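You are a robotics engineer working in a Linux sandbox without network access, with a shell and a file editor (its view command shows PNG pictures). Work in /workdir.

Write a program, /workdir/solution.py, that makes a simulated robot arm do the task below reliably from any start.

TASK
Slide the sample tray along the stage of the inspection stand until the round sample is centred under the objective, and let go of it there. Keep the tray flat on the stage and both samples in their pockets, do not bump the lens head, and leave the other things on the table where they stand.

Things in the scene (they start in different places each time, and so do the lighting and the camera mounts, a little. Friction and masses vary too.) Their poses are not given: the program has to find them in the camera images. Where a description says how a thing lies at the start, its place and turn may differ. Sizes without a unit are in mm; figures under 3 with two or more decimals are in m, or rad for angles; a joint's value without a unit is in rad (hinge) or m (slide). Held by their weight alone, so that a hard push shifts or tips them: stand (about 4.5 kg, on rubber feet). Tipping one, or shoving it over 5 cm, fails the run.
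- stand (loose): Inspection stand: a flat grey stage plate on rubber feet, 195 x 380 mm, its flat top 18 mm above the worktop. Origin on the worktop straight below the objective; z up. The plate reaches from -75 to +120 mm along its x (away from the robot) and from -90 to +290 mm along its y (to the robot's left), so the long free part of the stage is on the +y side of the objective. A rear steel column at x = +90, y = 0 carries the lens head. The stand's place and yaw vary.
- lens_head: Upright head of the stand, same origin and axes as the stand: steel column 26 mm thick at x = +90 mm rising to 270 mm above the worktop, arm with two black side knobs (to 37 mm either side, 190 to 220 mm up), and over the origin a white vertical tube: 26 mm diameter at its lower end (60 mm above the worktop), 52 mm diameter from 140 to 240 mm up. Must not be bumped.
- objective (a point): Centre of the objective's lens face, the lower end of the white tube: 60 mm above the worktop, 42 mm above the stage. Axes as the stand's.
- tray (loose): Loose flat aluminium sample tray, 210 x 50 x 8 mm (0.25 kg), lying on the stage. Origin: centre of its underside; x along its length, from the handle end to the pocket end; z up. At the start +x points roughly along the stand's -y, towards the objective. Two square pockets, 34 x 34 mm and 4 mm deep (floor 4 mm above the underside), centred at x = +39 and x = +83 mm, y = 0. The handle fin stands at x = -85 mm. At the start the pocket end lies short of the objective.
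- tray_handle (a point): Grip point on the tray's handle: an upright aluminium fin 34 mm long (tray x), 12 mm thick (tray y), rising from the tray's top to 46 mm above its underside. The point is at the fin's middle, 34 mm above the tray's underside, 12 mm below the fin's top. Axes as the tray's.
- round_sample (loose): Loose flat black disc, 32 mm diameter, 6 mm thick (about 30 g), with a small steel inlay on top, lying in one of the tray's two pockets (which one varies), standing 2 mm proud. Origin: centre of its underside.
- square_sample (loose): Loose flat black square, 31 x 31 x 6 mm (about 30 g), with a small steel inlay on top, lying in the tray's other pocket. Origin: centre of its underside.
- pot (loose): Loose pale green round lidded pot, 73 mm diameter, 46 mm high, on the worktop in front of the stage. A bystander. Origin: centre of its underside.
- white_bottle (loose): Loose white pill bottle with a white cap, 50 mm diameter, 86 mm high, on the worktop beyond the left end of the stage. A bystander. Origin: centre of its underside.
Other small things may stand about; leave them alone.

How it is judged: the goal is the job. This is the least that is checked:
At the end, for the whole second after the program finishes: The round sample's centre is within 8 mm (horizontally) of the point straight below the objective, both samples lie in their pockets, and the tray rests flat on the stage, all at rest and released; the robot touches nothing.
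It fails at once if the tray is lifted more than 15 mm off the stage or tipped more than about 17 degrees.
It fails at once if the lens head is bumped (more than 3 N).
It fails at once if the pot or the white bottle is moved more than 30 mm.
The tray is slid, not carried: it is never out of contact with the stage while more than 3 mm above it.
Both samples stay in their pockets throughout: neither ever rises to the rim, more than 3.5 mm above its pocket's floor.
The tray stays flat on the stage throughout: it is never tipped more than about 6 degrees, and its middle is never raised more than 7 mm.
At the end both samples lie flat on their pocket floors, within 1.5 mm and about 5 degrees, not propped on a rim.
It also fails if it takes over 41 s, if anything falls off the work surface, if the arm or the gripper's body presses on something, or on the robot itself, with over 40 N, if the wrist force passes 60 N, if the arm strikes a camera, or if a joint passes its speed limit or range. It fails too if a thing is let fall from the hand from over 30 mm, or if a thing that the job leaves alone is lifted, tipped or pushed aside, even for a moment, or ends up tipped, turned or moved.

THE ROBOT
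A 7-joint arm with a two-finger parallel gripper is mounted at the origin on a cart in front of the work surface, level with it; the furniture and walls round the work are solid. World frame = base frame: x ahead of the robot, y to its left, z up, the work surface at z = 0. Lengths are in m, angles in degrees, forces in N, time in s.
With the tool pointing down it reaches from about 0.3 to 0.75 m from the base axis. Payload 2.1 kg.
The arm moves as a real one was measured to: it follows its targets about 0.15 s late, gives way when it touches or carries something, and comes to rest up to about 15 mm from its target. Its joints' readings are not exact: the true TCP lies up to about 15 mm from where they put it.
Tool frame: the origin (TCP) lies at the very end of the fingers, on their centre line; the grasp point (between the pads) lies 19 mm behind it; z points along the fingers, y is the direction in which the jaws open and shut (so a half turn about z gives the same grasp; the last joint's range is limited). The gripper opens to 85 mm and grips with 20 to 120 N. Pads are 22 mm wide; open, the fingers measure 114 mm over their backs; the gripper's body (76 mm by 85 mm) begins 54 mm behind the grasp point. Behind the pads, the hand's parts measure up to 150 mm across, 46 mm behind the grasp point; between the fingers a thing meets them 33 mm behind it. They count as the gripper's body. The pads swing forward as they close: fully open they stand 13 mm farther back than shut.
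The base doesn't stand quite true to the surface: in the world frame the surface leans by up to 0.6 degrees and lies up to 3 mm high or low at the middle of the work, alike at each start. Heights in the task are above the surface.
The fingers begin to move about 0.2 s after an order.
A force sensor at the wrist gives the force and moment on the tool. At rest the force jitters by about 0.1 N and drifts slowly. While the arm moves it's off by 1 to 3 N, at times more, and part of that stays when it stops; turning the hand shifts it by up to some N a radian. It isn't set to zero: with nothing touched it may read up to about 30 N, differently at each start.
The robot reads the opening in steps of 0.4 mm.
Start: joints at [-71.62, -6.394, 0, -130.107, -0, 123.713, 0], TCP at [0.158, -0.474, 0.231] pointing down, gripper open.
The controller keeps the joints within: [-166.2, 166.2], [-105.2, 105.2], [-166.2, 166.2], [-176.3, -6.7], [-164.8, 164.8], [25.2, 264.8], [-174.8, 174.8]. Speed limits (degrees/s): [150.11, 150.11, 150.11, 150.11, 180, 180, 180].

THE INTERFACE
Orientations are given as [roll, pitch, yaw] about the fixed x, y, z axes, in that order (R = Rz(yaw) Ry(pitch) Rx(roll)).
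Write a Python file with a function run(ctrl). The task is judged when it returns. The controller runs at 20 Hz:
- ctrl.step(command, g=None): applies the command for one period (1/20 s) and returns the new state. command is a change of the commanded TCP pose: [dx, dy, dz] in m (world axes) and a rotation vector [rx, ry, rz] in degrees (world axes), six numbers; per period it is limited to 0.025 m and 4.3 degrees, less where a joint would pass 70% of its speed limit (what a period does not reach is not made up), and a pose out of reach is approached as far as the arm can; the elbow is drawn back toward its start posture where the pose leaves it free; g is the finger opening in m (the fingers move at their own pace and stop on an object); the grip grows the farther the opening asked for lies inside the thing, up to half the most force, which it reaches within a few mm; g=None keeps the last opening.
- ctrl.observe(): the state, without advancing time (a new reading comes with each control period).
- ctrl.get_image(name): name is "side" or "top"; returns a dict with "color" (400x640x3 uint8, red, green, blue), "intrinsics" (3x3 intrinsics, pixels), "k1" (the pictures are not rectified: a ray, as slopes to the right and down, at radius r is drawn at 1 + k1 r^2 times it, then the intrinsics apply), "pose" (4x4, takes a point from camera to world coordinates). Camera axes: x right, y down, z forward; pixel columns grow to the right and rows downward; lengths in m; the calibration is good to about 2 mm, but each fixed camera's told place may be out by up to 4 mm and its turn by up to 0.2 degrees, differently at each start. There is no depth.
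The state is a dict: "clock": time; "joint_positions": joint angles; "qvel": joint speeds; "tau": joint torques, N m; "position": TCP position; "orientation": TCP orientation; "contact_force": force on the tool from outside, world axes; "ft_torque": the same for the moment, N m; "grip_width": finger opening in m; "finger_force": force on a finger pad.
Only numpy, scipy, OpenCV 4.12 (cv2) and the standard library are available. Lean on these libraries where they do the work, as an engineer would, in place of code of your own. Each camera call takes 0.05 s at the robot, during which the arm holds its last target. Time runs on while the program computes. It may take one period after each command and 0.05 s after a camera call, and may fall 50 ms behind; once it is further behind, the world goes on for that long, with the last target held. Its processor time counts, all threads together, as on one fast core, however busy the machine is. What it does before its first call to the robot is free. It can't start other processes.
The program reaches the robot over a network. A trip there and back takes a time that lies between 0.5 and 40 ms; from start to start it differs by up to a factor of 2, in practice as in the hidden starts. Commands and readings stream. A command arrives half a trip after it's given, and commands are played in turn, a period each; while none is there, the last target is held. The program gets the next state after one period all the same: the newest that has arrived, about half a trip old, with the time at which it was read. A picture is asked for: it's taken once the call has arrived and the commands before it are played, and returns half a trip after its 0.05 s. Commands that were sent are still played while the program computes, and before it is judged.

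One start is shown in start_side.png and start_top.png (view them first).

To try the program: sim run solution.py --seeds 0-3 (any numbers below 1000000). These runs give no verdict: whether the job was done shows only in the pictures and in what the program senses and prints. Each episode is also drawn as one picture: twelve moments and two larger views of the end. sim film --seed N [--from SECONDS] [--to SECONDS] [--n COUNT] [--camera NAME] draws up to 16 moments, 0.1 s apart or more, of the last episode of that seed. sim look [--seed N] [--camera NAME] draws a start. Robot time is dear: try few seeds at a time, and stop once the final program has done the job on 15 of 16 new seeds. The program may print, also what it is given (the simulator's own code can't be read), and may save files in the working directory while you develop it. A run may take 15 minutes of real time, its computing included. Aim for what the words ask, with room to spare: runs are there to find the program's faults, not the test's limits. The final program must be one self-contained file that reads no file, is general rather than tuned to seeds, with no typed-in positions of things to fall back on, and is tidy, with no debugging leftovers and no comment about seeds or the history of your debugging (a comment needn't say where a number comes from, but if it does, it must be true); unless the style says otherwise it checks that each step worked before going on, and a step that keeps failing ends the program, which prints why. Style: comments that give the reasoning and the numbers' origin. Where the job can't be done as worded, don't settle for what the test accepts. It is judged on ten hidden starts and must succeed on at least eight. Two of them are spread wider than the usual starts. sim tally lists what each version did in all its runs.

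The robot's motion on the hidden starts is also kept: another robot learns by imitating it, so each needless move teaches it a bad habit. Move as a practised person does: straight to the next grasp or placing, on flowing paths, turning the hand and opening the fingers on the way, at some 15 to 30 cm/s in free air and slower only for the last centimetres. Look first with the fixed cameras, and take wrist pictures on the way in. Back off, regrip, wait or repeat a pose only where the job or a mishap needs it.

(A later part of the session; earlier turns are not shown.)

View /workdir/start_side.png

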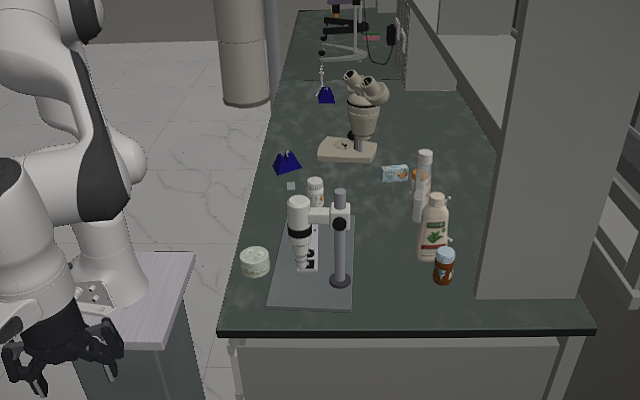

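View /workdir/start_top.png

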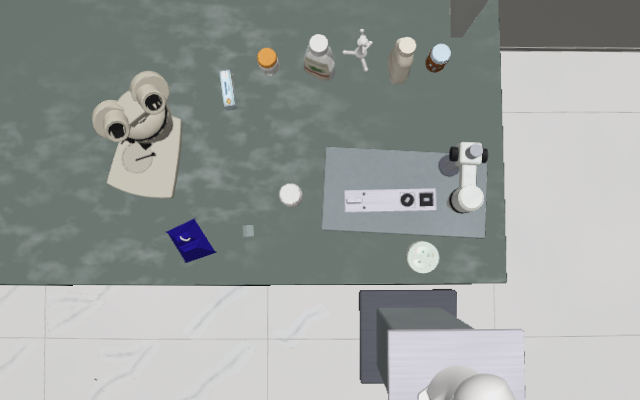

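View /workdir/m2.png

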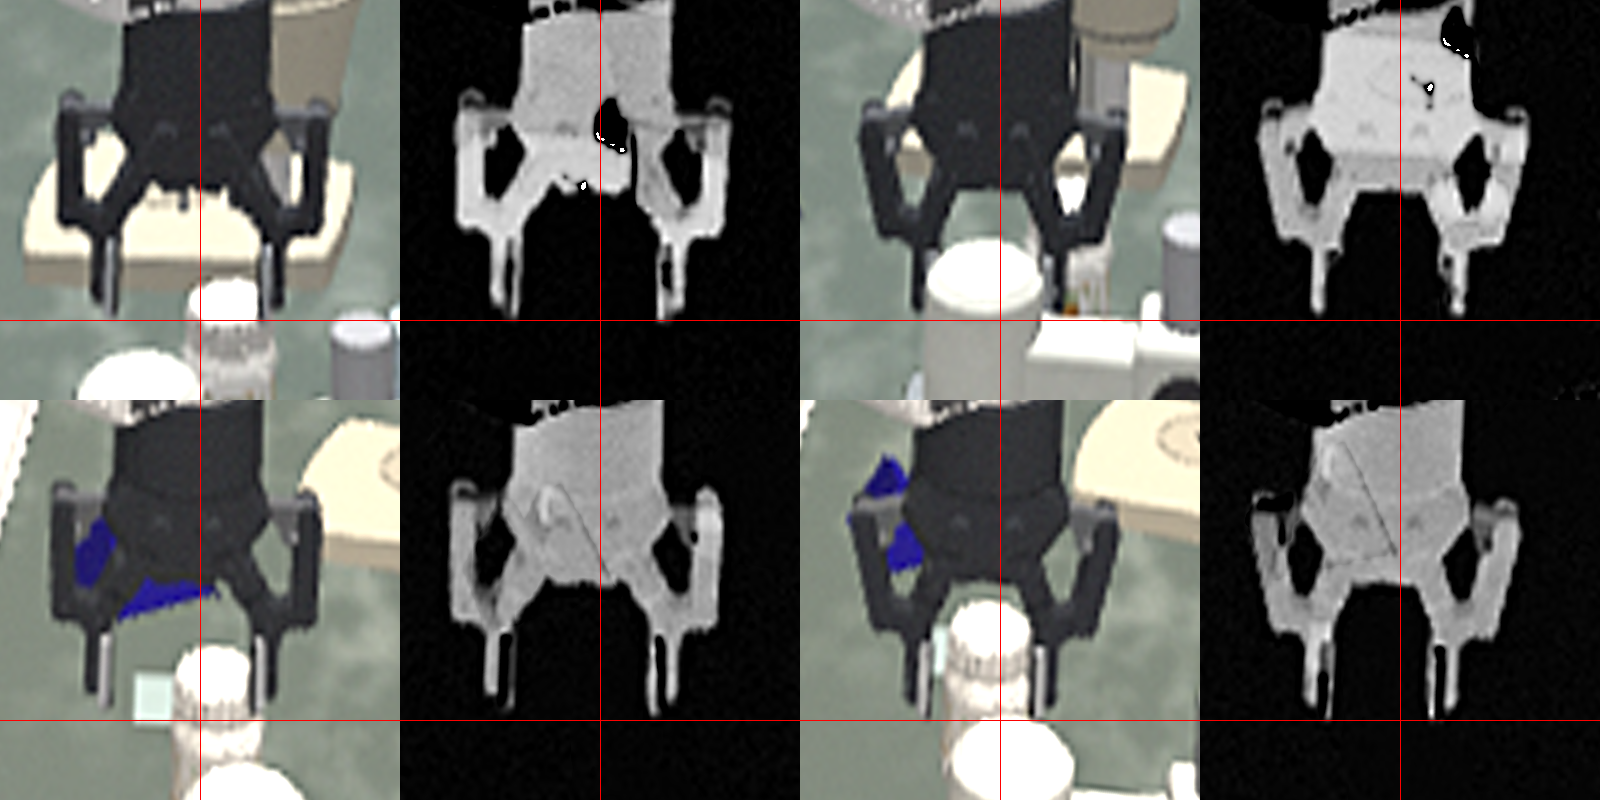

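```bash
cd /workdir; cat > solution.py <<'E'
"""Slide the sample tray along the stage until the round sample is under the objective.

The top camera finds the tray and the stage, and the stage's outline gives the objective.
The hand arcs over the lens head, takes the handle fin from above, and slides the tray while
pressing it lightly down. The joint readings are too rough for an 8 mm goal, so they are only
trusted for short moves from something seen: the side camera centres the hand over the fin, the
top camera shows how the tray lies in the hand, and the side camera, which can look in under the
objective, checks the result before and after letting go.

Units are m, rad, N and s. A pose in plan is (x, y, yaw); an aim for the hand is (x, y, z, yaw).
"""
from collections import deque

import cv2
import numpy as np
from scipy.interpolate import BSpline
from scipy.ndimage import gaussian_filter1d
from scipy.optimize import least_squares
from scipy.spatial.transform import Rotation

# Sizes from the task's description. Heights are above the worktop.
STAGE_X, STAGE_Y, STAGE_Z = (-0.075, 0.120), (-0.090, 0.290), 0.018
TRAY_X, TRAY_Y, TRAY_Z = (-0.105, 0.105), (-0.025, 0.025), STAGE_Z + 0.008
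SAMPLE_Z = STAGE_Z + 0.010
POCKETS = (0.039, 0.083)
DISC_RADIUS, SQUARE_HALF = 0.016, 0.0155
HANDLE = (-0.085, 0.0)
FIN_THICKNESS = 0.012
TUBE_TOP = 0.240
# Measured in top pictures: the plate's bright face ends this far inside its stated size.
STAGE_BEVEL = 0.0013

# The fin reaches from 8 to 46 mm above the stage. Fingertips at 24 mm neither meet the tray nor
# miss the fin when the arm's height is out by its full 15 mm.
GRASP_Z = STAGE_Z + 0.024
# 50 mm over the tube, and 20 mm over the column, which lies a further 90 mm from the path.
PASS_Z = TUBE_TOP + 0.050
# Down to about this height the side camera sees the finger links over the top of the lens head.
LOOK_Z = 0.135
OPEN = 0.060                  # 24 mm each side of the fin, for the arm's and the camera's errors
SHUT = FIN_THICKNESS - 0.006  # a few mm inside the fin gives the full 60 N grip
# Pressing keeps the tray on the stage. It must exceed the sensor's 1 to 3 N error in motion.
PRESS = 5.0
BUMP = 15.0                   # well above that error and the tray's friction (measured: 2 N)
# Of the 8 mm allowed, 2 mm are kept for the side camera's error, 1 mm for the sample's play in
# its pocket and the rest as spare. Once the tray is let go, a regrip has to be worth more.
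CENTRED, ACCEPTED = 0.003, 0.005
TRIES = 3                     # three whole tries fit into the 41 s

PERIOD = 0.05
LAG = 0.20                    # the arm's 0.15 s, and one period until its reading is here


class Failure(Exception):
    """The job cannot go on."""


class Mishap(Exception):
    """This try went wrong, but a fresh grasp may put it right."""


# ---------------------------------------------------------------- geometry

def rot2(angle):
    return np.array([[np.cos(angle), -np.sin(angle)], [np.sin(angle), np.cos(angle)]])


def place(pose, local):
    """World plan coordinates of points given in the frame of a pose or an aim."""
    return np.asarray(local) @ rot2(pose[-1]).T + pose[:2]


def relative(pose, point):
    """The inverse of place."""
    return (np.asarray(point) - pose[:2]) @ rot2(pose[-1])


def grid(xs, ys):
    return np.stack(np.meshgrid(xs, ys, indexing="ij"), -1)


def pointing_down(yaw):
    """The tool's orientation with its x along yaw, so that the jaws shut across that line."""
    return Rotation.from_euler("xyz", [np.pi, 0, yaw])


# An outline has one row (x, y, nx, ny, z) per edge point; the normal runs from light to dark.

def box_outline(xs, ys, z, light_inside=True):
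    """Points every 4 mm round a rectangle, short of the corners, which the picture blurs."""
    rows = []
    for side, out in enumerate((-1, 1) if light_inside else (1, -1)):
        rows += [(xs[side], y, out, 0, z) for y in np.arange(ys[0] + 0.005, ys[1] - 0.004, 0.004)]
        rows += [(x, ys[side], 0, out, z) for x in np.arange(xs[0] + 0.005, xs[1] - 0.004, 0.004)]
    return np.array(rows)


def stage_outline():
    inwards = (STAGE_BEVEL, -STAGE_BEVEL)
    return box_outline(np.add(STAGE_X, inwards), np.add(STAGE_Y, inwards), STAGE_Z)


def pocket_end_outline(round_x):
    """The half of the tray that the hand does not cover, with its two black samples."""
    rim = box_outline(TRAY_X, TRAY_Y, TRAY_Z)
    span = np.array([-SQUARE_HALF, SQUARE_HALF])
    square = box_outline(sum(POCKETS) - round_x + span, span, SAMPLE_Z, light_inside=False)
    angles = np.linspace(0, 2 * np.pi, 24, endpoint=False)
    out = np.c_[np.cos(angles), np.sin(angles)]
    disc = np.c_[(round_x, 0) + DISC_RADIUS * out, -out, np.full(len(out), SAMPLE_Z)]
    return np.vstack([rim[rim[:, 0] > 0], square, disc])


# ---------------------------------------------------------------- seeing

class Picture:
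    """A grey picture that is read at world points. shift corrects the camera's told place."""

    def __init__(self, shot, shift=(0.0, 0.0)):
        self.grey = cv2.cvtColor(shot["color"].astype(np.float32), cv2.COLOR_RGB2GRAY)
        self.intrinsics, self.k1 = np.asarray(shot["intrinsics"]), shot["k1"]
        pose = np.asarray(shot["pose"])
        self.axes, self.eye = pose[:3, :3], pose[:3, 3] + (*shift, 0)

    def sample(self, xy, z):
        """Brightness at a 2-d array of plan points, at the height or heights z."""
        points = np.dstack([xy, np.broadcast_to(z, xy.shape[:2])])
        rays = (points - self.eye) @ self.axes
        slopes = rays[..., :2] / rays[..., 2:]
        slopes *= 1 + self.k1 * (slopes ** 2).sum(-1, keepdims=True)
        pixels = slopes @ self.intrinsics[:2, :2].T + self.intrinsics[:2, 2]
        return cv2.remap(self.grey, pixels.astype(np.float32), None, cv2.INTER_CUBIC,
                         borderMode=cv2.BORDER_REPLICATE)


def search_tray(picture):
    """Rough pose of a light bar with two black rings, anywhere in the arm's reach ahead."""
    cell = 0.003  # a little coarser than the top camera's 2.3 mm pixels
    xs, ys = np.arange(0.20, 0.85, cell), np.arange(-0.50, 0.70, cell)
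    plan = picture.sample(grid(xs, ys), TRAY_Z)
    window = grid(np.arange(-30, 31) * cell, np.arange(-40, 41) * cell)
    found = []
    for yaw in np.radians(np.arange(-126, -53, 4)):  # the tray points roughly along -y
        x, y = np.moveaxis(window @ rot2(yaw), -1, 0)
        outside = np.maximum(abs(x) - TRAY_X[1], abs(y) - TRAY_Y[1])
        shade = np.where(outside < 0, 1.0, 0.6).astype(np.float32)
        for pocket in POCKETS:
            radius = np.hypot(x - pocket, y)
            shade[(radius < DISC_RADIUS) & (radius > 0.005)] = 0  # the steel inlay stays light
        match = cv2.matchTemplate(plan, shade, cv2.TM_CCOEFF_NORMED,
                                  mask=(outside < 0.008).astype(np.float32))
        _, score, _, (j, i) = cv2.minMaxLoc(np.nan_to_num(match, posinf=0, neginf=0))
        found.append((score, *((xs[i], ys[j]) - window[0, 0]), yaw))
    return np.array(max(found)[1:])


def search_stage(picture, tray):
    """Rough pose of the plate-sized rectangle round the tray that is lighter than its outside."""
    cell = 0.003
    nx, ny = round(np.ptp(STAGE_X) / cell), round(np.ptp(STAGE_Y) / cell)
    xs, ys = np.arange(-0.21, 0.21, cell), np.arange(-0.33, 0.33, cell)
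    found = []
    for yaw in tray[2] + np.pi / 2 + np.radians(np.arange(-24, 25, 1.5)):
        frame = np.array([*tray[:2], yaw])
        plan = picture.sample(place(frame, grid(xs, ys)), STAGE_Z)
        gx, gy = np.gradient(cv2.GaussianBlur(plan, (0, 0), 1.0))
        # The slopes are capped so that an edge counts by its length and not by its contrast.
        front, rear = (cv2.blur(np.clip(g, 0, 4), (ny, 1), anchor=(0, 0)) for g in (gx, -gx))
        right, left = (cv2.blur(np.clip(g, 0, 4), (1, nx), anchor=(0, 0)) for g in (gy, -gy))
        match = front[:-nx, :-ny] + rear[nx:, :-ny] + right[:-nx, :-ny] + left[:-nx, ny:]
        _, score, _, (j, i) = cv2.minMaxLoc(match)
        found.append((score, *place(frame, (xs[i] - STAGE_X[0], ys[j] - STAGE_Y[0])), yaw))
    return np.array(max(found)[1:])


def fit_outline(picture, outline, guess, reach):
    """Move an outline onto the edges within reach of it.

    Returns its pose and which of its points then lie within 2 mm (about a pixel) of an edge.
    Hidden points find wrong edges or none; the robust loss lets those go.
    """
    step = 0.0005
    pose = np.array(guess, float)
    for width in (reach, 0.005, 0.003):
        along = np.arange(-width - 0.001, width + 0.0011, step)
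        points = place(pose, outline[:, :2])
        normals = outline[:, 2:4] @ rot2(pose[2]).T
        profiles = picture.sample(points[:, None] + along[:, None] * normals[:, None],
                                  outline[:, 4:])
        fall = -gaussian_filter1d(profiles, 2.0, axis=1, order=1, mode="nearest")
        peak = fall.argmax(1)
        # 0.6 a step is an edge of some 5 grey levels, ten times the pictures' noise.
        seen = (fall.max(1) > 0.6) & (abs(along[peak]) <= width)
        edges = points + along[peak, None] * normals

        def misses(trial):
            return ((place(trial, outline[:, :2]) - edges) * normals).sum(1)

        # The weak pull towards the guess only holds what the visible edges leave free.
        pose = least_squares(
            lambda trial: np.r_[misses(trial)[seen] / (width / 3), (trial - guess) * (100, 100, 30)],
            pose, loss="cauchy", x_scale=(1, 1, 10)).x
    return pose, seen & (abs(misses(pose)) < 0.002)


def find_round_pocket(picture, tray):
    """The pocket whose corners are light: the square covers them and the disc does not."""
    corners = grid([-0.013, 0.013], [-0.013, 0.013])
    shades = [picture.sample(place(tray, corners + (x, 0)), SAMPLE_Z).mean() for x in POCKETS]
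    if min(shades) > 0.85 * max(shades):
        raise Failure("cannot tell the round sample from the square one")
    return POCKETS[np.argmax(shades)]


class Scene:
    """Where the stand and the tray are, in the top camera's version of the world.

    The cameras' own errors drop out, because the tray is always measured against the stage.
    """

    def __init__(self, ctrl):
        self.ctrl = ctrl
        for tries_left in reversed(range(TRIES)):
            try:
                self.survey()
                return
            except Failure:
                if not tries_left:
                    raise

    def survey(self):
        top, side = Picture(self.ctrl.get_image("top")), self.ctrl.get_image("side")
        tray, on_edge = fit_outline(top, box_outline(TRAY_X, TRAY_Y, TRAY_Z), search_tray(top), 0.008)
        if on_edge.mean() < 0.6:
            raise Failure("the top camera does not find the tray")
        self.tray, self.round_x = tray, find_round_pocket(top, tray)
        self.outline = pocket_end_outline(self.round_x)

        plate = stage_outline()
        self.stand, on_edge = fit_outline(top, plate, search_stage(top, tray), 0.008)
        if on_edge.mean() < 0.6:
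            raise Failure("the top camera does not find the stage")

        # The side camera is tied to the top one by the half of the plate round the objective.
        # It faces the end edge, whose bevel may look light or dark, so that edge is put midway.
        plate = plate[plate[:, 1] < np.mean(STAGE_Y)]
        end = plate[:, 3] < 0
        plate[end, 1] = STAGE_Y[0]
        stand, on_edge = fit_outline(Picture(side), plate, self.stand, 0.025)
        if min(on_edge[end].mean(), on_edge[~end].mean()) < 0.4:
            raise Failure("the side camera does not find the stage")
        self.shifts = {"top": (0.0, 0.0), "side": self.stand[:2] - stand[:2]}
        self.without_hand = Picture(side, self.shifts["side"])

    def look(self, camera):
        return Picture(self.ctrl.get_image(camera), self.shifts[camera])

    def find_tray(self, camera):
        """Update the tray's pose from its pocket end; False if too little of that shows."""
        tray, on_edge = fit_outline(self.look(camera), self.outline, self.tray, 0.012)
        crosswise = abs(self.outline[:, 2]) > 0.7  # the edges that fix the place lengthwise
        if min(on_edge[crosswise].mean(), on_edge[~crosswise].mean()) < 0.3:
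            return False
        self.tray = tray
        return True

    def sample_centre(self):
        return place(self.tray, (self.round_x, 0))

    def measure_miss(self):
        """How far the round sample is from the point under the objective."""
        if not (self.find_tray("side") or self.find_tray("top")):
            raise Mishap("the tray is not seen where the hand should have brought it")
        return np.linalg.norm(self.sample_centre() - self.stand[:2])

    def hand_offset(self, arm):
        """How far the hand truly is from its reading, in plan, along the line of its jaws.

        The black finger links darken the picture symmetrically about the hand's centre line.
        """
        before = arm.state["position"]
        picture = self.look("side")
        arm.state = self.ctrl.observe()
        tcp, axes = (before + arm.state["position"]) / 2, arm.orientation().as_matrix()
        cell, spare = 0.001, 25  # room for the arm's 15 mm and the cameras' errors
        # The links lie 35 to 90 mm behind the fingertips, and up to 75 mm to either side.
        across = np.arange(-75 - spare, 76 + spare) * cell
        points = tcp + grid(across, np.arange(-0.090, -0.035, cell)) @ axes[:, 1:].T
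        now, clear = (p.sample(points[..., :2], points[..., 2]) for p in (picture, self.without_hand))
        dark = np.clip(1 - now / np.maximum(clear, 1), 0, 0.3)
        scores = []
        for first in range(2 * spare + 1):
            part = dark[first:len(dark) - 2 * spare + first]
            scores.append(cv2.matchTemplate(part, part[::-1], cv2.TM_CCOEFF_NORMED)[0, 0])
        if max(scores) < 0.5 or not 0.2 < np.mean(dark > 0.2) < 0.8:
            print("The hand is not clear in the side picture; relying on the jaws' width.")
            return np.zeros(2)
        return (np.argmax(scores) - spare) * cell * axes[:2, 1]


# ---------------------------------------------------------------- moving

def route(corners, speed):
    """One aim per period along the smooth curve that rounds off a polygon of aims.

    It speeds up gently, cruises, and slows in step with the way that is left.
    """
    degree = min(3, len(corners) - 1)
    knots = np.r_[np.zeros(degree), np.linspace(0, 1, len(corners) - degree + 1), np.ones(degree)]
    curve = BSpline(knots, np.array(corners), degree)(np.linspace(0, 1, 600))
    # A turn counts as the way it moves a point 0.15 m off, about where the samples are.
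    pieces = np.linalg.norm(np.diff(curve, axis=0) * (1, 1, 1, 0.15), axis=1) + 1e-9
    done = np.cumsum(pieces) - pieces / 2
    left = pieces.sum() - done
    acceleration = 2 * speed  # full speed after half a second
    speeds = np.minimum(np.sqrt(2 * acceleration * np.minimum(done, left)),
                        np.minimum(speed, speed / 8 + 2.5 * left))
    times = np.r_[0, np.cumsum(pieces / speeds)]
    ticks = np.arange(PERIOD, times[-1] + PERIOD, PERIOD)
    return np.column_stack([np.interp(ticks, times, column) for column in curve.T])


class Arm:
    """Makes the hand follow aims.

    Left alone, the arm stops several mm and a degree or two off its target. An integrator (the
    trim) removes that. It compares the reading with the aim of LAG ago, so the plain delay does
    not wind it up.
    """

    GAIN = 3.0            # 1/s; GAIN * LAG = 0.6 settles quickly with little overshoot
    PRESS_GAIN = 0.0016   # m/s per N; on the stage the arm is some 1 to 2 N/mm stiff
    TRIM_LIMIT = np.array([0.025] * 3 + [0.09] * 3)

    def __init__(self, ctrl):
        self.ctrl = ctrl
        self.state = ctrl.observe()
        self.aim = self.pose()
        self.target = self.aim[:3], self.orientation()
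        self.trim = np.zeros(6)
        self.past = deque(maxlen=12)
        self.forces = deque([self.state["contact_force"]], maxlen=4)
        self.force_zero = self.force()
        self.lever = None  # while the tray is held: the round sample in the hand's plan frame
        self.held_z = None

    def orientation(self):
        return Rotation.from_euler("xyz", self.state["orientation"], degrees=True)

    def pose(self):
        return np.r_[self.state["position"], np.radians(self.state["orientation"][2])]

    def force(self):
        """Mean of the last readings, which serves as the sensor's zero when nothing is touched."""
        return np.mean(self.forces, axis=0)

    def load(self):
        return self.state["contact_force"] - self.force_zero

    def error(self, aim):
        """What the hand lacks of an aim: a shift and a rotation vector."""
        if self.lever is None:
            turn = pointing_down(aim[3]) * self.orientation().inv()
            return np.r_[aim[:3] - self.state["position"], turn.as_rotvec()]
        # With the tray in hand only the sample's place counts; the stage sets height and tilt.
        return np.r_[place(aim, self.lever) - place(self.pose(), self.lever), np.zeros(4)]

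    def step(self, aim, grip=None, trimming=True):
        clock = self.state["clock"]
        self.past.append(np.r_[clock, aim])
        times, *columns = np.transpose(self.past)
        due = np.array([np.interp(clock - LAG, times, column) for column in columns])
        if trimming:
            self.trim += self.GAIN * PERIOD * self.error(due)
        if self.lever is not None:
            # 2 N more for each mm of rise, so that a wrong force reading cannot lift the tray.
            wanted = PRESS + 2000 * max(0, self.state["position"][2] - self.held_z)
            self.trim[2] += self.PRESS_GAIN * PERIOD * (self.load()[2] - wanted)
        self.trim = np.clip(self.trim, -self.TRIM_LIMIT, self.TRIM_LIMIT)

        position = aim[:3] + self.trim[:3]
        orientation = Rotation.from_rotvec(self.trim[3:]) * pointing_down(aim[3])
        turn = (orientation * self.target[1].inv()).as_rotvec(degrees=True)
        self.state = self.ctrl.step(np.r_[position - self.target[0], turn], grip)
        self.aim, self.target = aim, (position, orientation)
        self.forces.append(self.state["contact_force"])

    def hold(self, sample):
        """Begin to steer the sample. The aim moves to where the hand is; the target stays put."""
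        self.aim = self.pose()
        turn = self.target[1] * pointing_down(self.aim[3]).inv()
        self.trim = np.r_[self.target[0] - self.aim[:3], turn.as_rotvec()]
        self.past.clear()
        self.lever, self.held_z = relative(self.aim, sample), self.aim[2]

    def grips_fin(self):
        return (abs(self.state["grip_width"] - FIN_THICKNESS) < 0.004
                and self.state["finger_force"] > 15)


# ---------------------------------------------------------------- the job

def way_to_handle(start, scene, grasp_z):
    """Corners of a path that is straight in plan, arcs over the lens head and ends downwards."""
    handle, yaw = place(scene.tray, HANDLE), scene.tray[2]
    distance = np.linalg.norm(handle - start[:2])
    heading = (handle - start[:2]) / distance
    abreast = (scene.stand[:2] - start[:2]) @ heading
    corners = [start]
    if 0.15 < abreast < distance:  # the lens head is on the way, as it is not for a regrip
        for along in (abreast - 0.15, abreast + 0.02, (abreast + 2 * distance) / 3):
            corners.append([*(start[:2] + along * heading), PASS_Z + 0.010,
                            np.interp(along, (0, abreast), (start[3], yaw))])
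        corners.append([*handle, LOOK_Z + 0.050, yaw])
    return corners + [[*handle, z, yaw] for z in (LOOK_Z, grasp_z + 0.040, grasp_z)]


def reach(arm, scene, grasp_z):
    """Bring the open jaws round the fin in one move, centring them on the way down."""
    offset, shift = None, np.zeros(2)
    for aim in route(way_to_handle(arm.aim, scene, grasp_z), speed=0.27):
        if offset is None and aim[2] < LOOK_Z:
            arm.force_zero = arm.force()
            offset = scene.hand_offset(arm)
        if offset is not None:
            shift += 0.25 * (-offset - shift)  # eased in, and all but done above the fin's top
            if np.linalg.norm(arm.load()) > BUMP:
                raise Mishap("the fingers met something on the way down")
        arm.step(aim + (*shift, 0, 0), OPEN)
    # The lag leaves a few mm, which the arm makes good before the fingers start to move.
    for _ in range(20):
        if np.linalg.norm(arm.error(arm.aim)[:3]) < 0.012:
            return
        arm.step(arm.aim)
    raise Mishap("the arm does not arrive at the handle")


def grasp(arm, scene):
    """Shut the jaws and see how the tray lies in them. False if they do not hold the fin."""
    for _ in range(30):
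        free = arm.state["grip_width"] > 0.035  # the pads cannot have met the fin yet
        if free:
            arm.force_zero = arm.force()
        arm.step(arm.aim, SHUT, trimming=free)
        if arm.grips_fin():
            break
    else:
        return False
    arm.step(arm.aim, trimming=False)  # a period for the pads to square the tray
    # If the wrist hides the tray, the earlier pose serves: centred jaws hardly move it.
    scene.find_tray("top")
    arm.state = scene.ctrl.observe()
    arm.hold(scene.sample_centre())
    return True


def slide(arm, scene):
    """Slide until the sample is seen under the objective; the first move normally does it."""
    def push(aim):
        arm.step(aim)
        if not arm.grips_fin():
            raise Mishap("the fin slipped out of the fingers")
        if np.linalg.norm(arm.load()[:2]) > BUMP:
            raise Failure("something blocks the tray")

    # Squaring the tray with the stage on the way keeps the hand clear of the knobs and the pot.
    tray_turn = scene.tray[2] - arm.aim[3]
    yaw = scene.stand[2] - np.pi / 2 - tray_turn
    for _ in range(TRIES):
        goal = np.r_[scene.stand[:2] - rot2(yaw) @ arm.lever, arm.aim[2], yaw]
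        for aim in route([arm.aim, goal], speed=0.12):
            push(aim)
        for waited in range(20):
            push(goal)
            if waited >= 2 and np.linalg.norm(arm.error(goal)) < 0.001:
                break
        hand = arm.pose()
        tray_yaw = hand[3] + tray_turn
        scene.tray = np.r_[place(hand, arm.lever) - rot2(tray_yaw) @ (scene.round_x, 0), tray_yaw]
        miss = scene.measure_miss()
        if miss < CENTRED:
            return
        print(f"The sample is {1000 * miss:.1f} mm off; correcting.")
        arm.lever = relative(hand, scene.sample_centre())
    raise Mishap("the sample does not come to rest under the objective")


def let_go(arm):
    """Open, and rise once the pads are clear of the fin, leaning away from the lens head."""
    arm.lever = None
    for _ in range(30):
        arm.step(arm.aim, OPEN, trimming=False)
        if arm.state["grip_width"] > FIN_THICKNESS + 0.010:
            break
    else:
        raise Failure("the fingers do not open")
    start = arm.aim
    above = np.r_[start[:2], LOOK_Z - 0.020, start[3]]
    clear = np.r_[place(start, (-0.015, 0)), LOOK_Z, start[3]]
    for aim in route([start, above, clear], speed=0.22):
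        arm.step(aim)


def do_job(ctrl):
    scene, arm = Scene(ctrl), Arm(ctrl)
    grasp_z = GRASP_Z
    for _ in range(TRIES):
        try:
            try:
                reach(arm, scene, grasp_z)
                if not grasp(arm, scene):
                    grasp_z = GRASP_Z - 0.008  # with the jaws centred, they were likely too high
                    raise Mishap("the jaws do not hold the fin")
                slide(arm, scene)
            finally:
                let_go(arm)
            miss = scene.measure_miss()
            if miss < ACCEPTED:
                return miss
            raise Mishap(f"the sample lies {1000 * miss:.1f} mm off after letting go")
        except Mishap as mishap:
            print(f"This try failed: {mishap}.")
            if not (scene.find_tray("top") or scene.find_tray("side")):
                raise Failure("the tray is lost from sight") from mishap
    raise Failure(f"{TRIES} tries have failed")


def run(ctrl):
    try:
        miss = do_job(ctrl)
        print(f"Done: the round sample is seen {1000 * miss:.1f} mm from the objective's axis.")
    except Failure as failure:
        print(f"Stopped: {failure}.")
E
cat > t2.py <<'E'
import solution as S, pickle,glob,time,numpy as np,cv2
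np.set_printoptions(precision=1,suppress=True,linewidth=200)
def f(p): return np.r_[p[:2]*1e3,np.degrees(p[2])]
class C:
    def __init__(s,d): s.d=d
    def get_image(s,n): v=s.d[n]; return v[0] if isinstance(v,list) else v
    def observe(s): return s.d['s']
of=S.fit_outline; log=[]
def fo(*a):
    r=of(*a); log.append(round(float(r[1].mean()),2)); return r
S.fit_outline=fo
for fn in sorted(glob.glob('data/p*.pkl')):
    log.clear();t=time.process_time();sc=S.Scene(C(pickle.load(open(fn,'rb'))))
    print(f(sc.tray),f(sc.stand),sc.round_x,sc.shifts['side']*1e3,log,'%.2f'%(time.process_time()-t))
for fn in sorted(glob.glob('data/e*.pkl')):
    L,P,tr,st,pk=pickle.load(open(fn,'rb'))
    c=C(P['start']);sc=S.Scene(c)
    for k in('hover','up'):
        c.d=P[k];print(k,sc.hand_offset(S.Arm(c))*1e3)
    c.d=P['shut'];print(sc.find_tray('top'),f(sc.tray),log[-1])
    c.d=P['end'];sc.tray[:2]+=sc.stand[:2]-sc.sample_centre()+(-.006,0)
    for cam in('side','top'): print(cam,sc.find_tray(cam),(sc.sample_centre()-sc.stand[:2])*1e3,log[-1])
# robustness of the search on uncalibrated looks
d=pickle.load(open('data/p28964.pkl','rb'))['top'][0]
for i in range(3,33):
    sh=dict(d,color=cv2.imread('pics/look_%d.png'%i)[...,::-1]);p=S.Picture(sh)
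    tr,g=of(p,S.box_outline(S.TRAY_X,S.TRAY_Y,S.TRAY_Z),S.search_tray(p),.008)
    st,g2=of(p,S.stage_outline(),S.search_stage(p,tr),.008)
    print(i+7,f(st),S.relative(st,S.place(tr,S.HANDLE))*1e3,'%.1f'%np.degrees(tr[2]-st[2]+np.pi/2),S.find_round_pocket(p,tr),'%.2f %.2f'%(g.mean(),g2.mean()))
E
python3 t2.py
```

```text
[553.3 282.9 -95. ] [523.6 126.4  -8.5] 0.039 [4.  4.2] [1.0, 0.94, 1.0] 0.62
[435.9 176.5 -83.7] [460.3  37.2   7.7] 0.083 [-5.2 13.1] [1.0, 0.85, 0.99] 0.62
[530.1 204.4 -89.8] [522.4  47.   -4.6] 0.083 [1.9 3.6] [1.0, 0.94, 1.0] 0.66
[ 526.   210.3 -103.8] [505.6  60.2  -7.1] 0.039 [2.  1.3] [1.0, 0.94, 1.0] 0.62
[554.3 145.9 -94.6] [539.1  -2.2  -2.1] 0.039 [-3.4  1.5] [1.0, 0.94, 1.0] 0.68
[517.  242.4 -93.6] [530.3 101.8   1.5] 0.039 [-1.7  5.9] [0.99, 0.94, 1.0] 0.70
[ 519.3  166.1 -100.6] [520.4  26.9  -3.9] 0.039 [0.6 5.6] [1.0, 0.94, 1.0] 0.70
[ 567.1  236.5 -102.3] [547.2  99.3  -7.5] 0.083 [-2.9 14.1] [1.0, 0.92, 1.0] 0.59
The hand is not clear in the side picture; relying on the jaws' width.
hover [0. 0.]
up [-7.9 -1. ]
True [428.7 176.1 -83.5] 0.95
side True [-13.9   0.7] 0.73
top True [-14.    0.5] 0.77
hover [-4.   0.4]
up [-4.   0.2]
True [549.5 284.1 -94.9] 0.81
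side True [-6.8 -0.2] 0.93
top True [-5.7  0.2] 0.47
10 [532.5  65.7  -6.1] [ -7.9 215.6] 5.1 0.083 1.00 0.76
11 [529.9 144.7 -10.5] [ -0.1 239.9] -5.4 0.083 0.91 0.67
12 [504.3 101.8  -8.9] [  4.5 217.6] -5.7 0.083 1.00 0.92
13 [482.  103.3  -4.9] [  1.4 247.9] -7.3 0.083 0.91 0.51
14 [435.3 122.9   5.4] [ -3.6 225.3] 3.9 0.083 0.92 0.57
15 [541.4  31.4  -9.2] [  5.9 209.8] -2.2 0.083 0.91 0.55
16 [495.3  88.4  -4.2] [ -6.  210.2] 5.3 0.083 0.98 0.94
17 [472.2 -16.6  -2.9] [ -7.9 219.3] 1.6 0.083 0.91 0.52
18 [509.4 102.3  -8.3] [  8.4 231.1] 1.1 0.083 0.99 0.91
19 [510.1  24.5  -8.1] [ -5.3 237.1] 0.5 0.083 1.00 0.90
20 [446.4 171.4  -0.2] [-13.6 211.9] 7.3 0.039 0.99 0.94
21 [523.   67.4 -10.2] [ 10.7 245.9] -5.7 0.039 1.00 0.91
22 [478.4  92.7   0.1] [ -8.8 246.3] 5.0 0.083 0.99 0.93
23 [462.6 129.7  -9.9] [  8.8 239.8] -4.3 0.083 1.00 0.93
24 [453.4  -1.9  -1.7] [ 11.3 228. ] -6.1 0.039 0.91 0.52
25 [543.4  32.8  -5.1] [-18.5 215.4] 4.3 0.039 1.00 0.91
26 [433.1  63.3   2. ] [ 13.4 230.5] -4.8 0.083 1.00 0.87
27 [507.5  16.4  -5.8] [ 15.6 240.7] -4.6 0.083 1.00 0.78
28 [488.2 245.4  -8.4] [-19.9 216.4] 6.8 0.083 0.91 0.53
29 [479.6  -6.9  -5.8] [ -6.3 210.6] -1.7 0.083 1.00 0.94
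30 [441.5   5.4  -1. ] [ 14.2 242.6] -5.8 0.039 1.00 0.91
31 [447.7  66.3  -2.4] [ 10.6 210.2] -4.8 0.083 1.00 0.91
32 [442.8 104.1  -4.7] [ -0.4 245.7] 2.6 0.039 1.00 0.85
33 [428.6  65.   -5.6] [  0.4 223.5] 0.7 0.083 0.98 0.88
34 [574.9 125.4   2.4] [ -9.5 240.7] 6.1 0.039 0.92 0.50
35 [565.6  50.1   5.3] [-19.2 208.4] 6.4 0.039 1.00 0.78
36 [461.4 106.   -3.2] [ -4.7 228.3] 5.8 0.083 1.00 0.71
37 [471.9 145.9   0.7] [  4.6 225.8] -6.3 0.039 1.00 0.90
38 [529.4 -24.9   0.4] [ 11.  214.5] 0.0 0.083 0.91 0.51
39 [544.1  18.1  -4.5] [  6.6 240.8] -3.7 0.039 1.00 0.71
```

```bash
cd /workdir; cat > t3.py <<'E'
import pickle,glob,numpy as np,cv2
src=open('solution.py').read().replace("        if max(scores) < 0.5 or","        print(np.round(scores,2)[::2],np.mean(dark>.2)); IM.append(dark.T)\n        if max(scores) < 0.5 or")
import types;S=types.ModuleType('S');S.IM=[];exec(src,S.__dict__)
np.set_printoptions(precision=2,suppress=True,linewidth=200)
class C:
    def __init__(s,d): s.d=d
    def get_image(s,n): return s.d[n]
    def observe(s): return s.d['s']
for fn in sorted(glob.glob('data/e*.pkl')):
    L,P,tr,st,pk=pickle.load(open(fn,'rb'))
    c=C(P['start']);sc=S.Scene(c)
    for k in('hover','up'):
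        c.d=P[k];print(k,sc.hand_offset(S.Arm(c))*1e3)
cv2.imwrite('m2.png',cv2.resize(np.vstack(S.IM)*800,None,fx=3,fy=3))
# path clearance: fingers (57 x 20 half) from the TCP up, links (75 x 20) from 40 mm, body (43 x 43) from 70 mm
start=np.array([.158,-.474,.23,np.radians(-71.6)])
res=[]
for x in(.40,.5,.6):
  for y in(-.05,.1,.25):
    for a in(-15,0,12):
      for hx,hy in((-.025,.2),(.025,.2),(0,.255)):
        sc=types.SimpleNamespace(stand=np.array([x,y,np.radians(a)]))
        h=S.place(sc.stand,(hx,hy));yaw=np.radians(a-90);sc.tray=np.r_[h-S.rot2(yaw)@S.HANDLE,yaw]
        r=S.route(S.way_to_handle(start,sc,S.GRASP_Z),.27);m=9
        for q in r:
            for (lx,rad,top) in((0,.026,.24),(.09,.037,.22),(.09,.013,.27),(.045,.02,.22)):
                l=abs(S.relative(q,S.place(sc.stand,(lx,0))))
                for hw,ht,z0 in((.057,.02,0),(.075,.02,.04),(.043,.043,.07)):
                    d=np.hypot(max(np.linalg.norm(np.maximum(l-(ht,hw),0))-rad,0),max(q[2]+z0-top,0));m=min(m,d)
        k=np.argmax(r[:,2]<S.LOOK_Z)
        res.append((m*1e3,x,y,a,hx,hy,len(r)*.05,(len(r)-k)*.05,np.linalg.norm(r[k-3,:2]-h)*1e3,np.linalg.norm(r[:,:2],axis=1).min()))
res=np.array(sorted(res));print(res[:5]);print(res.min(0),res.max(0))
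print(np.c_[r*1e3,np.r_[0,np.linalg.norm(np.diff(r[:,:3],axis=0),axis=1)*20]][::3])
E
python3 t3.py
```

View /workdir/m2.png

```text
[ 0.1   0.01 -0.03 -0.01 -0.01 -0.02 -0.04 -0.07 -0.16 -0.23 -0.28 -0.33 -0.37 -0.34 -0.22 -0.02  0.17  0.24  0.14 -0.02 -0.14 -0.18 -0.08  0.04  0.1   0.1 ] 0.2500226142017187
The hand is not clear in the side picture; relying on the jaws' width.
hover [0. 0.]
[ 0.08 -0.   -0.07 -0.11 -0.16 -0.22 -0.23 -0.2  -0.16 -0.1  -0.04 -0.01  0.01  0.12  0.23  0.36  0.58  0.62  0.42  0.23  0.06 -0.11 -0.18 -0.23 -0.28 -0.33] 0.3499773857982813
up [-7.93 -0.97]
[-0.19 -0.2  -0.19 -0.19 -0.16 -0.16 -0.11 -0.07 -0.07 -0.1  -0.11 -0.04  0.16  0.41  0.69  0.8   0.55  0.28  0.03 -0.03  0.04  0.11  0.13  0.02 -0.08 -0.17] 0.4157394843962008
hover [-3.98  0.35]
[-0.09 -0.11 -0.15 -0.19 -0.21 -0.21 -0.18 -0.18 -0.17 -0.18 -0.16  0.02  0.26  0.53  0.83  0.86  0.56  0.29  0.06 -0.09 -0.13 -0.1  -0.1  -0.16 -0.22 -0.26] 0.4364540931705111
up [-3.99  0.21]
[[ 31.08   0.4    0.25 -15.     0.03   0.2    5.     0.9    3.85   0.31]
 [ 35.46   0.4    0.1  -15.     0.03   0.2    4.5    0.9    3.65   0.33]
 [ 38.99   0.5    0.25 -15.     0.03   0.2    5.15   0.9    2.98   0.34]
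 [ 42.67   0.4    0.25 -15.     0.     0.26   5.2    0.9    2.49   0.29]
 [ 45.01   0.4   -0.05 -15.     0.03   0.2    4.     0.85   1.88   0.36]]
[ 31.08   0.4   -0.05 -15.    -0.03   0.2    3.85   0.85   1.19   0.24] [107.43   0.6    0.25  12.     0.03   0.26   5.45   0.9    4.86   0.43]
[[  159.78  -469.56   230.49 -1250.29     0.  ]
 [  165.67  -454.81   232.1  -1252.42     0.13]
 [  176.11  -428.69   234.96 -1256.17     0.21]
 [  190.47  -392.74   238.87 -1261.34     0.27]
 [  205.42  -355.33   242.92 -1266.71     0.27]
 [  220.37  -317.91   246.95 -1272.07     0.27]
 [  235.32  -280.5    250.94 -1277.44     0.27]
 [  250.28  -243.08   254.91 -1282.79     0.27]
 [  265.23  -205.65   258.84 -1288.14     0.27]
 [  280.19  -168.23   262.72 -1293.49     0.27]
 [  295.15  -130.79   266.57 -1298.82     0.27]
 [  310.1    -93.36   270.36 -1304.14     0.27]
 [  325.07   -55.92   274.1  -1309.45     0.27]
 [  340.03   -18.47   277.76 -1314.75     0.27]
 [  355.      18.98   281.34 -1320.02     0.27]
 [  369.97    56.45   284.81 -1325.27     0.27]
 [  384.94    93.92   288.16 -1330.48     0.27]
 [  399.92   131.41   291.33 -1335.64     0.27]
 [  414.91   168.91   294.27 -1340.72     0.27]
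 [  429.9    206.43   296.86 -1345.67     0.27]
 [  444.91   243.99   298.88 -1350.39     0.27]
 [  459.93   281.58   299.93 -1354.59     0.27]
 [  474.96   319.18   299.97 -1357.84     0.27]
 [  489.98   356.78   299.06 -1360.08     0.27]
 [  504.88   394.06   294.11 -1361.18     0.27]
 [  518.73   428.73   278.99 -1361.36     0.27]
 [  529.85   456.57   251.97 -1361.36     0.27]
 [  538.39   477.93   218.71 -1361.36     0.27]
 [  544.58   493.42   181.87 -1361.36     0.27]
 [  546.95   499.35   142.05 -1361.36     0.27]
 [  546.98   499.43   106.64 -1361.36     0.21]
 [  546.98   499.43    82.21 -1361.36     0.14]
 [  546.98   499.43    65.41 -1361.36     0.1 ]
 [  546.98   499.43    53.87 -1361.36     0.07]
 [  546.98   499.43    45.93 -1361.36     0.05]
 [  546.98   499.43    42.   -1361.36     0.01]]
[ WARN:0@2.073] global loadsave.cpp:1063 imwrite_ Unsupported depth image for selected encoder is fallbacked to CV_8U.
```

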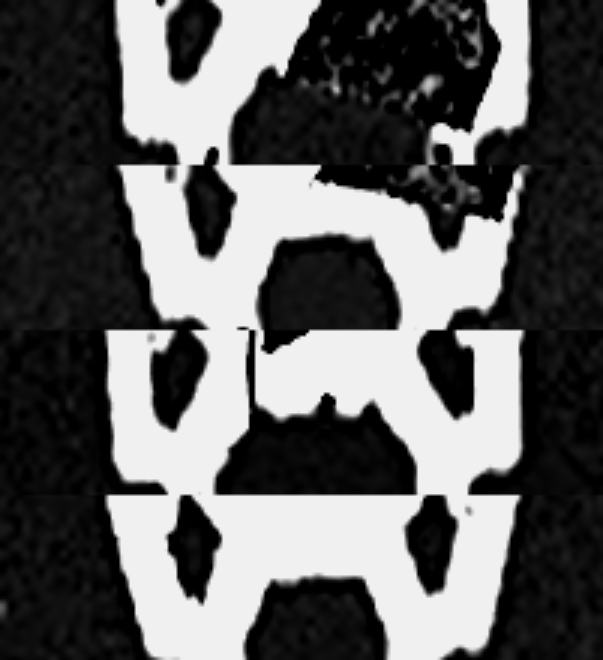

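```bash
cd /workdir; python3 - <<'E'
s=open('solution.py').read()
s=s.replace('''    """A grey picture that is read at world points. shift corrects the camera's told place."""
''','''    """A picture that is read at world points. shift corrects the camera's told place.

    Brightness is the strongest colour channel, so deep colours differ from the black hand.
    """
''')
s=s.replace('''self.grey = cv2.cvtColor(shot["color"].astype(np.float32), cv2.COLOR_RGB2GRAY)''','''self.brightness = np.maximum.reduce(cv2.split(shot["color"])).astype(np.float32)''')
s=s.replace("cv2.remap(self.grey,","cv2.remap(self.brightness,")
open('solution.py','w').write(s)
E
python3 t2.py; python3 t3.py 2>&1 | head -8
cat > wrap.txt <<'E'

import pickle
_run=run
class Spy:
    def __init__(s,c): s.c=c;s.L=[];s.P=[];s.arm=None
    def observe(s): return s.c.observe()
    def get_image(s,n):
        im=s.c.get_image(n);s.P.append((n,len(s.L),im,s.c.observe()));return im
    def step(s,cmd,g=None):
        st=s.c.step(cmd,g);s.L.append(dict(st,cmd=np.array(cmd),g=g));return st
def run(ctrl):
    global Scene,Arm
    spy=Spy(ctrl);K={}
    class Sc(Scene):
        def survey(s): super().survey();K['sc']=s;K['tray0']=s.tray.copy()
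        def hand_offset(s,arm):
            o=super().hand_offset(arm);print('hand offset',np.round(o*1e3,1));return o
        def find_tray(s,cam):
            b=s.sample_centre();ok=super().find_tray(cam)
            print('%.2f'%ctrl.observe()['clock'],cam,ok,'moved',np.round((s.sample_centre()-b)*1e3,1),'from objective',np.round((s.sample_centre()-s.stand[:2])*1e3,1),'yaw %.1f'%np.degrees(s.tray[2]-s.stand[2]+np.pi/2));return ok
    class Ar(Arm):
        def step(s,aim,*a,**k):
            K['arm']=s;super().step(aim,*a,**k);spy.L[-1].update(aim=np.array(aim),trim=s.trim.copy(),load=s.load(),held=s.lever is not None)
    Scene,Arm=Sc,Ar
    _run(spy)
    print('end time %.2f'%ctrl.observe()['clock'])
    sc,arm=K['sc'],K['arm'];n=len(spy.L)
    for aim in route([arm.aim,arm.aim+(0,.05,.1,0),np.r_[.33,.42,.3,arm.aim[3]]],.3): arm.step(aim)
    for _ in range(3): arm.step(arm.aim)
    top=sc.look('top')
    st,g=fit_outline(top,stage_outline(),sc.stand,.008)
    tr,g2=fit_outline(top,box_outline(TRAY_X,TRAY_Y,TRAY_Z),sc.tray,.008)
    print('TRUTH',np.round((place(tr,(sc.round_x,0))-sc.stand[:2])*1e3,1),'%.2f'%g2.mean(),'stand moved',np.round((st-sc.stand)*1e3,1),'stand',np.round(sc.stand,3),sc.round_x)
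    pickle.dump((spy.L[:n],spy.P),open('/workdir/data/r%d.pkl'%(sc.stand[0]*1e4),'wb'))
E
cat solution.py wrap.txt > dev.py; sim run dev.py --seeds 1-2
```

```text
[553.3 282.8 -95. ] [523.6 126.5  -8.5] 0.039 [4.  4.1] [1.0, 0.94, 1.0] 0.76
[435.9 176.5 -83.7] [460.3  37.1   7.8] 0.083 [-5.2 13. ] [1.0, 0.83, 0.99] 0.80
[530.1 204.4 -89.8] [522.4  47.   -4.6] 0.083 [1.9 3.6] [1.0, 0.94, 1.0] 0.63
[ 526.   210.2 -103.7] [505.6  60.1  -7.1] 0.039 [2.  1.2] [1.0, 0.94, 1.0] 0.67
[554.4 145.9 -94.6] [539.   -2.1  -2. ] 0.039 [-3.5  1.5] [1.0, 0.93, 1.0] 0.66
[517.  242.4 -93.6] [530.3 101.8   1.5] 0.039 [-1.7  5.8] [0.98, 0.94, 1.0] 0.71
[ 519.4  166.1 -100.6] [520.3  26.6  -3.9] 0.039 [0.5 5.4] [1.0, 0.94, 1.0] 0.66
[ 567.1  236.5 -102.3] [547.1  99.3  -7.5] 0.083 [-2.9 14.1] [1.0, 0.92, 1.0] 0.69
hover [-8.  -0.9]
up [-7.9 -1. ]
True [428.6 176.  -83.4] 0.95
side True [-13.8   0.7] 0.74
top True [-14.    0.7] 0.78
hover [-4.   0.4]
up [-4.   0.2]
True [549.4 284.2 -94.8] 0.84
side True [-6.8 -0. ] 0.94
top True [-5.5  0.3] 0.46
10 [532.5  65.6  -6.1] [ -7.9 215.6] 5.1 0.083 1.00 0.76
11 [529.9 144.6 -10.5] [ -0.1 240. ] -5.4 0.083 0.91 0.68
12 [504.3 101.8  -8.9] [  4.6 217.6] -5.8 0.083 1.00 0.91
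13 [482.1 103.4  -4.9] [  1.4 247.7] -7.3 0.083 0.91 0.51
14 [435.3 122.8   5.4] [ -3.4 225.4] 3.8 0.083 0.92 0.59
15 [541.4  31.3  -9.2] [  5.9 209.9] -2.2 0.083 0.91 0.54
16 [495.3  88.4  -4.2] [ -5.8 210.1] 5.3 0.083 0.98 0.94
17 [473.  -17.   -3.8] [-12.2 219.5] 2.5 0.083 0.91 0.49
18 [509.5 102.5  -8.3] [  8.5 230.9] 1.1 0.083 0.99 0.91
19 [510.1  24.2  -8.1] [ -5.3 237.4] 0.5 0.083 1.00 0.90
20 [446.5 171.5  -0.2] [-13.6 211.9] 7.3 0.039 0.99 0.92
21 [522.9  67.5 -10.2] [ 10.9 245.9] -5.7 0.039 1.00 0.92
22 [478.5  92.7   0.1] [ -8.9 246.2] 5.0 0.083 0.99 0.93
23 [462.6 129.7  -9.8] [  8.8 239.8] -4.3 0.083 1.00 0.92
24 [453.5  -2.   -1.7] [ 11.3 228.1] -6.1 0.039 0.91 0.51
25 [543.3  32.6  -5.1] [-18.3 215.5] 4.4 0.039 1.00 0.91
26 [433.1  63.3   2. ] [ 13.4 230.5] -4.8 0.083 1.00 0.91
27 [507.4  16.4  -5.8] [ 15.7 240.7] -4.6 0.083 1.00 0.78
28 [488.2 245.4  -8.4] [-19.9 216.5] 6.8 0.083 0.91 0.53
29 [479.6  -6.9  -5.8] [ -6.2 210.6] -1.8 0.083 1.00 0.94
30 [441.5   5.5  -1. ] [ 14.2 242.5] -5.8 0.039 1.00 0.91
31 [447.7  66.3  -2.4] [ 10.5 210.2] -4.8 0.083 1.00 0.91
32 [442.9 104.1  -4.6] [ -0.3 245.7] 2.6 0.039 1.00 0.88
33 [428.7  65.   -5.6] [  0.3 223.5] 0.7 0.083 0.98 0.88
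34 [574.9 125.7   2.4] [ -9.5 240.5] 6.1 0.039 0.93 0.50
35 [565.7  50.1   5.3] [-19.2 208.3] 6.4 0.039 1.00 0.85
36 [461.5 105.8  -3.2] [ -4.7 228.4] 5.7 0.083 1.00 0.74
37 [471.9 145.9   0.7] [  4.6 225.8] -6.3 0.039 1.00 0.91
38 [529.4 -16.3   0.4] [ 10.8 205.8] 0.1 0.083 0.91 0.53
39 [544.3  19.8  -4.5] [  6.6 239.1] -3.7 0.039 1.00 0.73
[ WARN:0@2.012] global loadsave.cpp:1063 imwrite_ Unsupported depth image for selected encoder is fallbacked to CV_8U.
[-0.12 -0.15 -0.17 -0.16 -0.14 -0.14 -0.11 -0.07 -0.01  0.04  0.06  0.05  0.05  0.11  0.32  0.54  0.8   0.86  0.6   0.35  0.14  0.02  0.03  0.06  0.07  0.02] 0.3952962460425147
hover [-7.95 -0.86]
[-0.03 -0.07 -0.11 -0.14 -0.17 -0.22 -0.24 -0.21 -0.18 -0.15 -0.12 -0.11 -0.08  0.09  0.31  0.56  0.83  0.85  0.57  0.29  0.04 -0.14 -0.16 -0.13 -0.14 -0.19] 0.4019900497512438
up [-7.93 -0.97]
[-0.19 -0.2  -0.19 -0.19 -0.16 -0.16 -0.11 -0.07 -0.07 -0.1  -0.11 -0.04  0.16  0.41  0.69  0.8   0.55  0.28  0.03 -0.03  0.04  0.11  0.13  0.02 -0.08 -0.17] 0.4151062867480778
hover [-3.98  0.35]
[-0.09 -0.11 -0.15 -0.19 -0.21 -0.21 -0.19 -0.18 -0.17 -0.19 -0.16  0.02  0.26  0.53  0.83  0.86  0.56  0.29  0.06 -0.09 -0.13 -0.1  -0.1  -0.16 -0.22 -0.26] 0.4369063772048847
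seed 1: ran (11.59 s, 0.17 s of it while the program computed)
  peaks (forces smoothed over 0.04 s; joint_speed as a share of its limit): {'wrist_N': 5.77, 'joint_speed': 0.33}
  printed:
    hand offset [-8.9 -1. ]
    5.33 top True moved [-2.   0.7] from objective [-17.3  57.6] yaw -2.4
    6.78 side True moved [-0.1  1.2] from objective [-0.8  0.8] yaw -0.9
    8.33 side True moved [-0.1  0. ] from objective [-0.9  0.9] yaw -0.8
    Done: the round sample is seen 1.2 mm from the objective's axis.
    end time 8.33
    TRUTH [-0.9  0.1] 0.89 stand moved [-0.  -0.   0.1] stand [0.46  0.037 0.136] 0.083
seed 2: ran (12.51 s, 0.19 s of it while the program computed)
  peaks (forces smoothed over 0.04 s; joint_speed as a share of its limit): {'wrist_N': 5.67, 'joint_speed': 0.35}
  printed:
    hand offset [-6.8  1.7]
    5.60 top True moved [-2.1  1.1] from objective [  9.1 113.3] yaw -6.4
    7.50 side True moved [0.1 1.8] from objective [-0.1  1.6] yaw -1.2
    9.05 side True moved [ 0. -1.] from objective [-0.1  0.6] yaw -1.0
    Done: the round sample is seen 0.6 mm from the objective's axis.
    end time 9.05
    TRUTH [1.1 0.9] 0.86 stand moved [-0.   0.  -0.3] stand [ 0.506  0.06  -0.124] 0.039
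seed 1 drawn, picture: /workdir/pics/film_12_1.png
seed 2 drawn, picture: /workdir/pics/film_12_2.png
2 run
```

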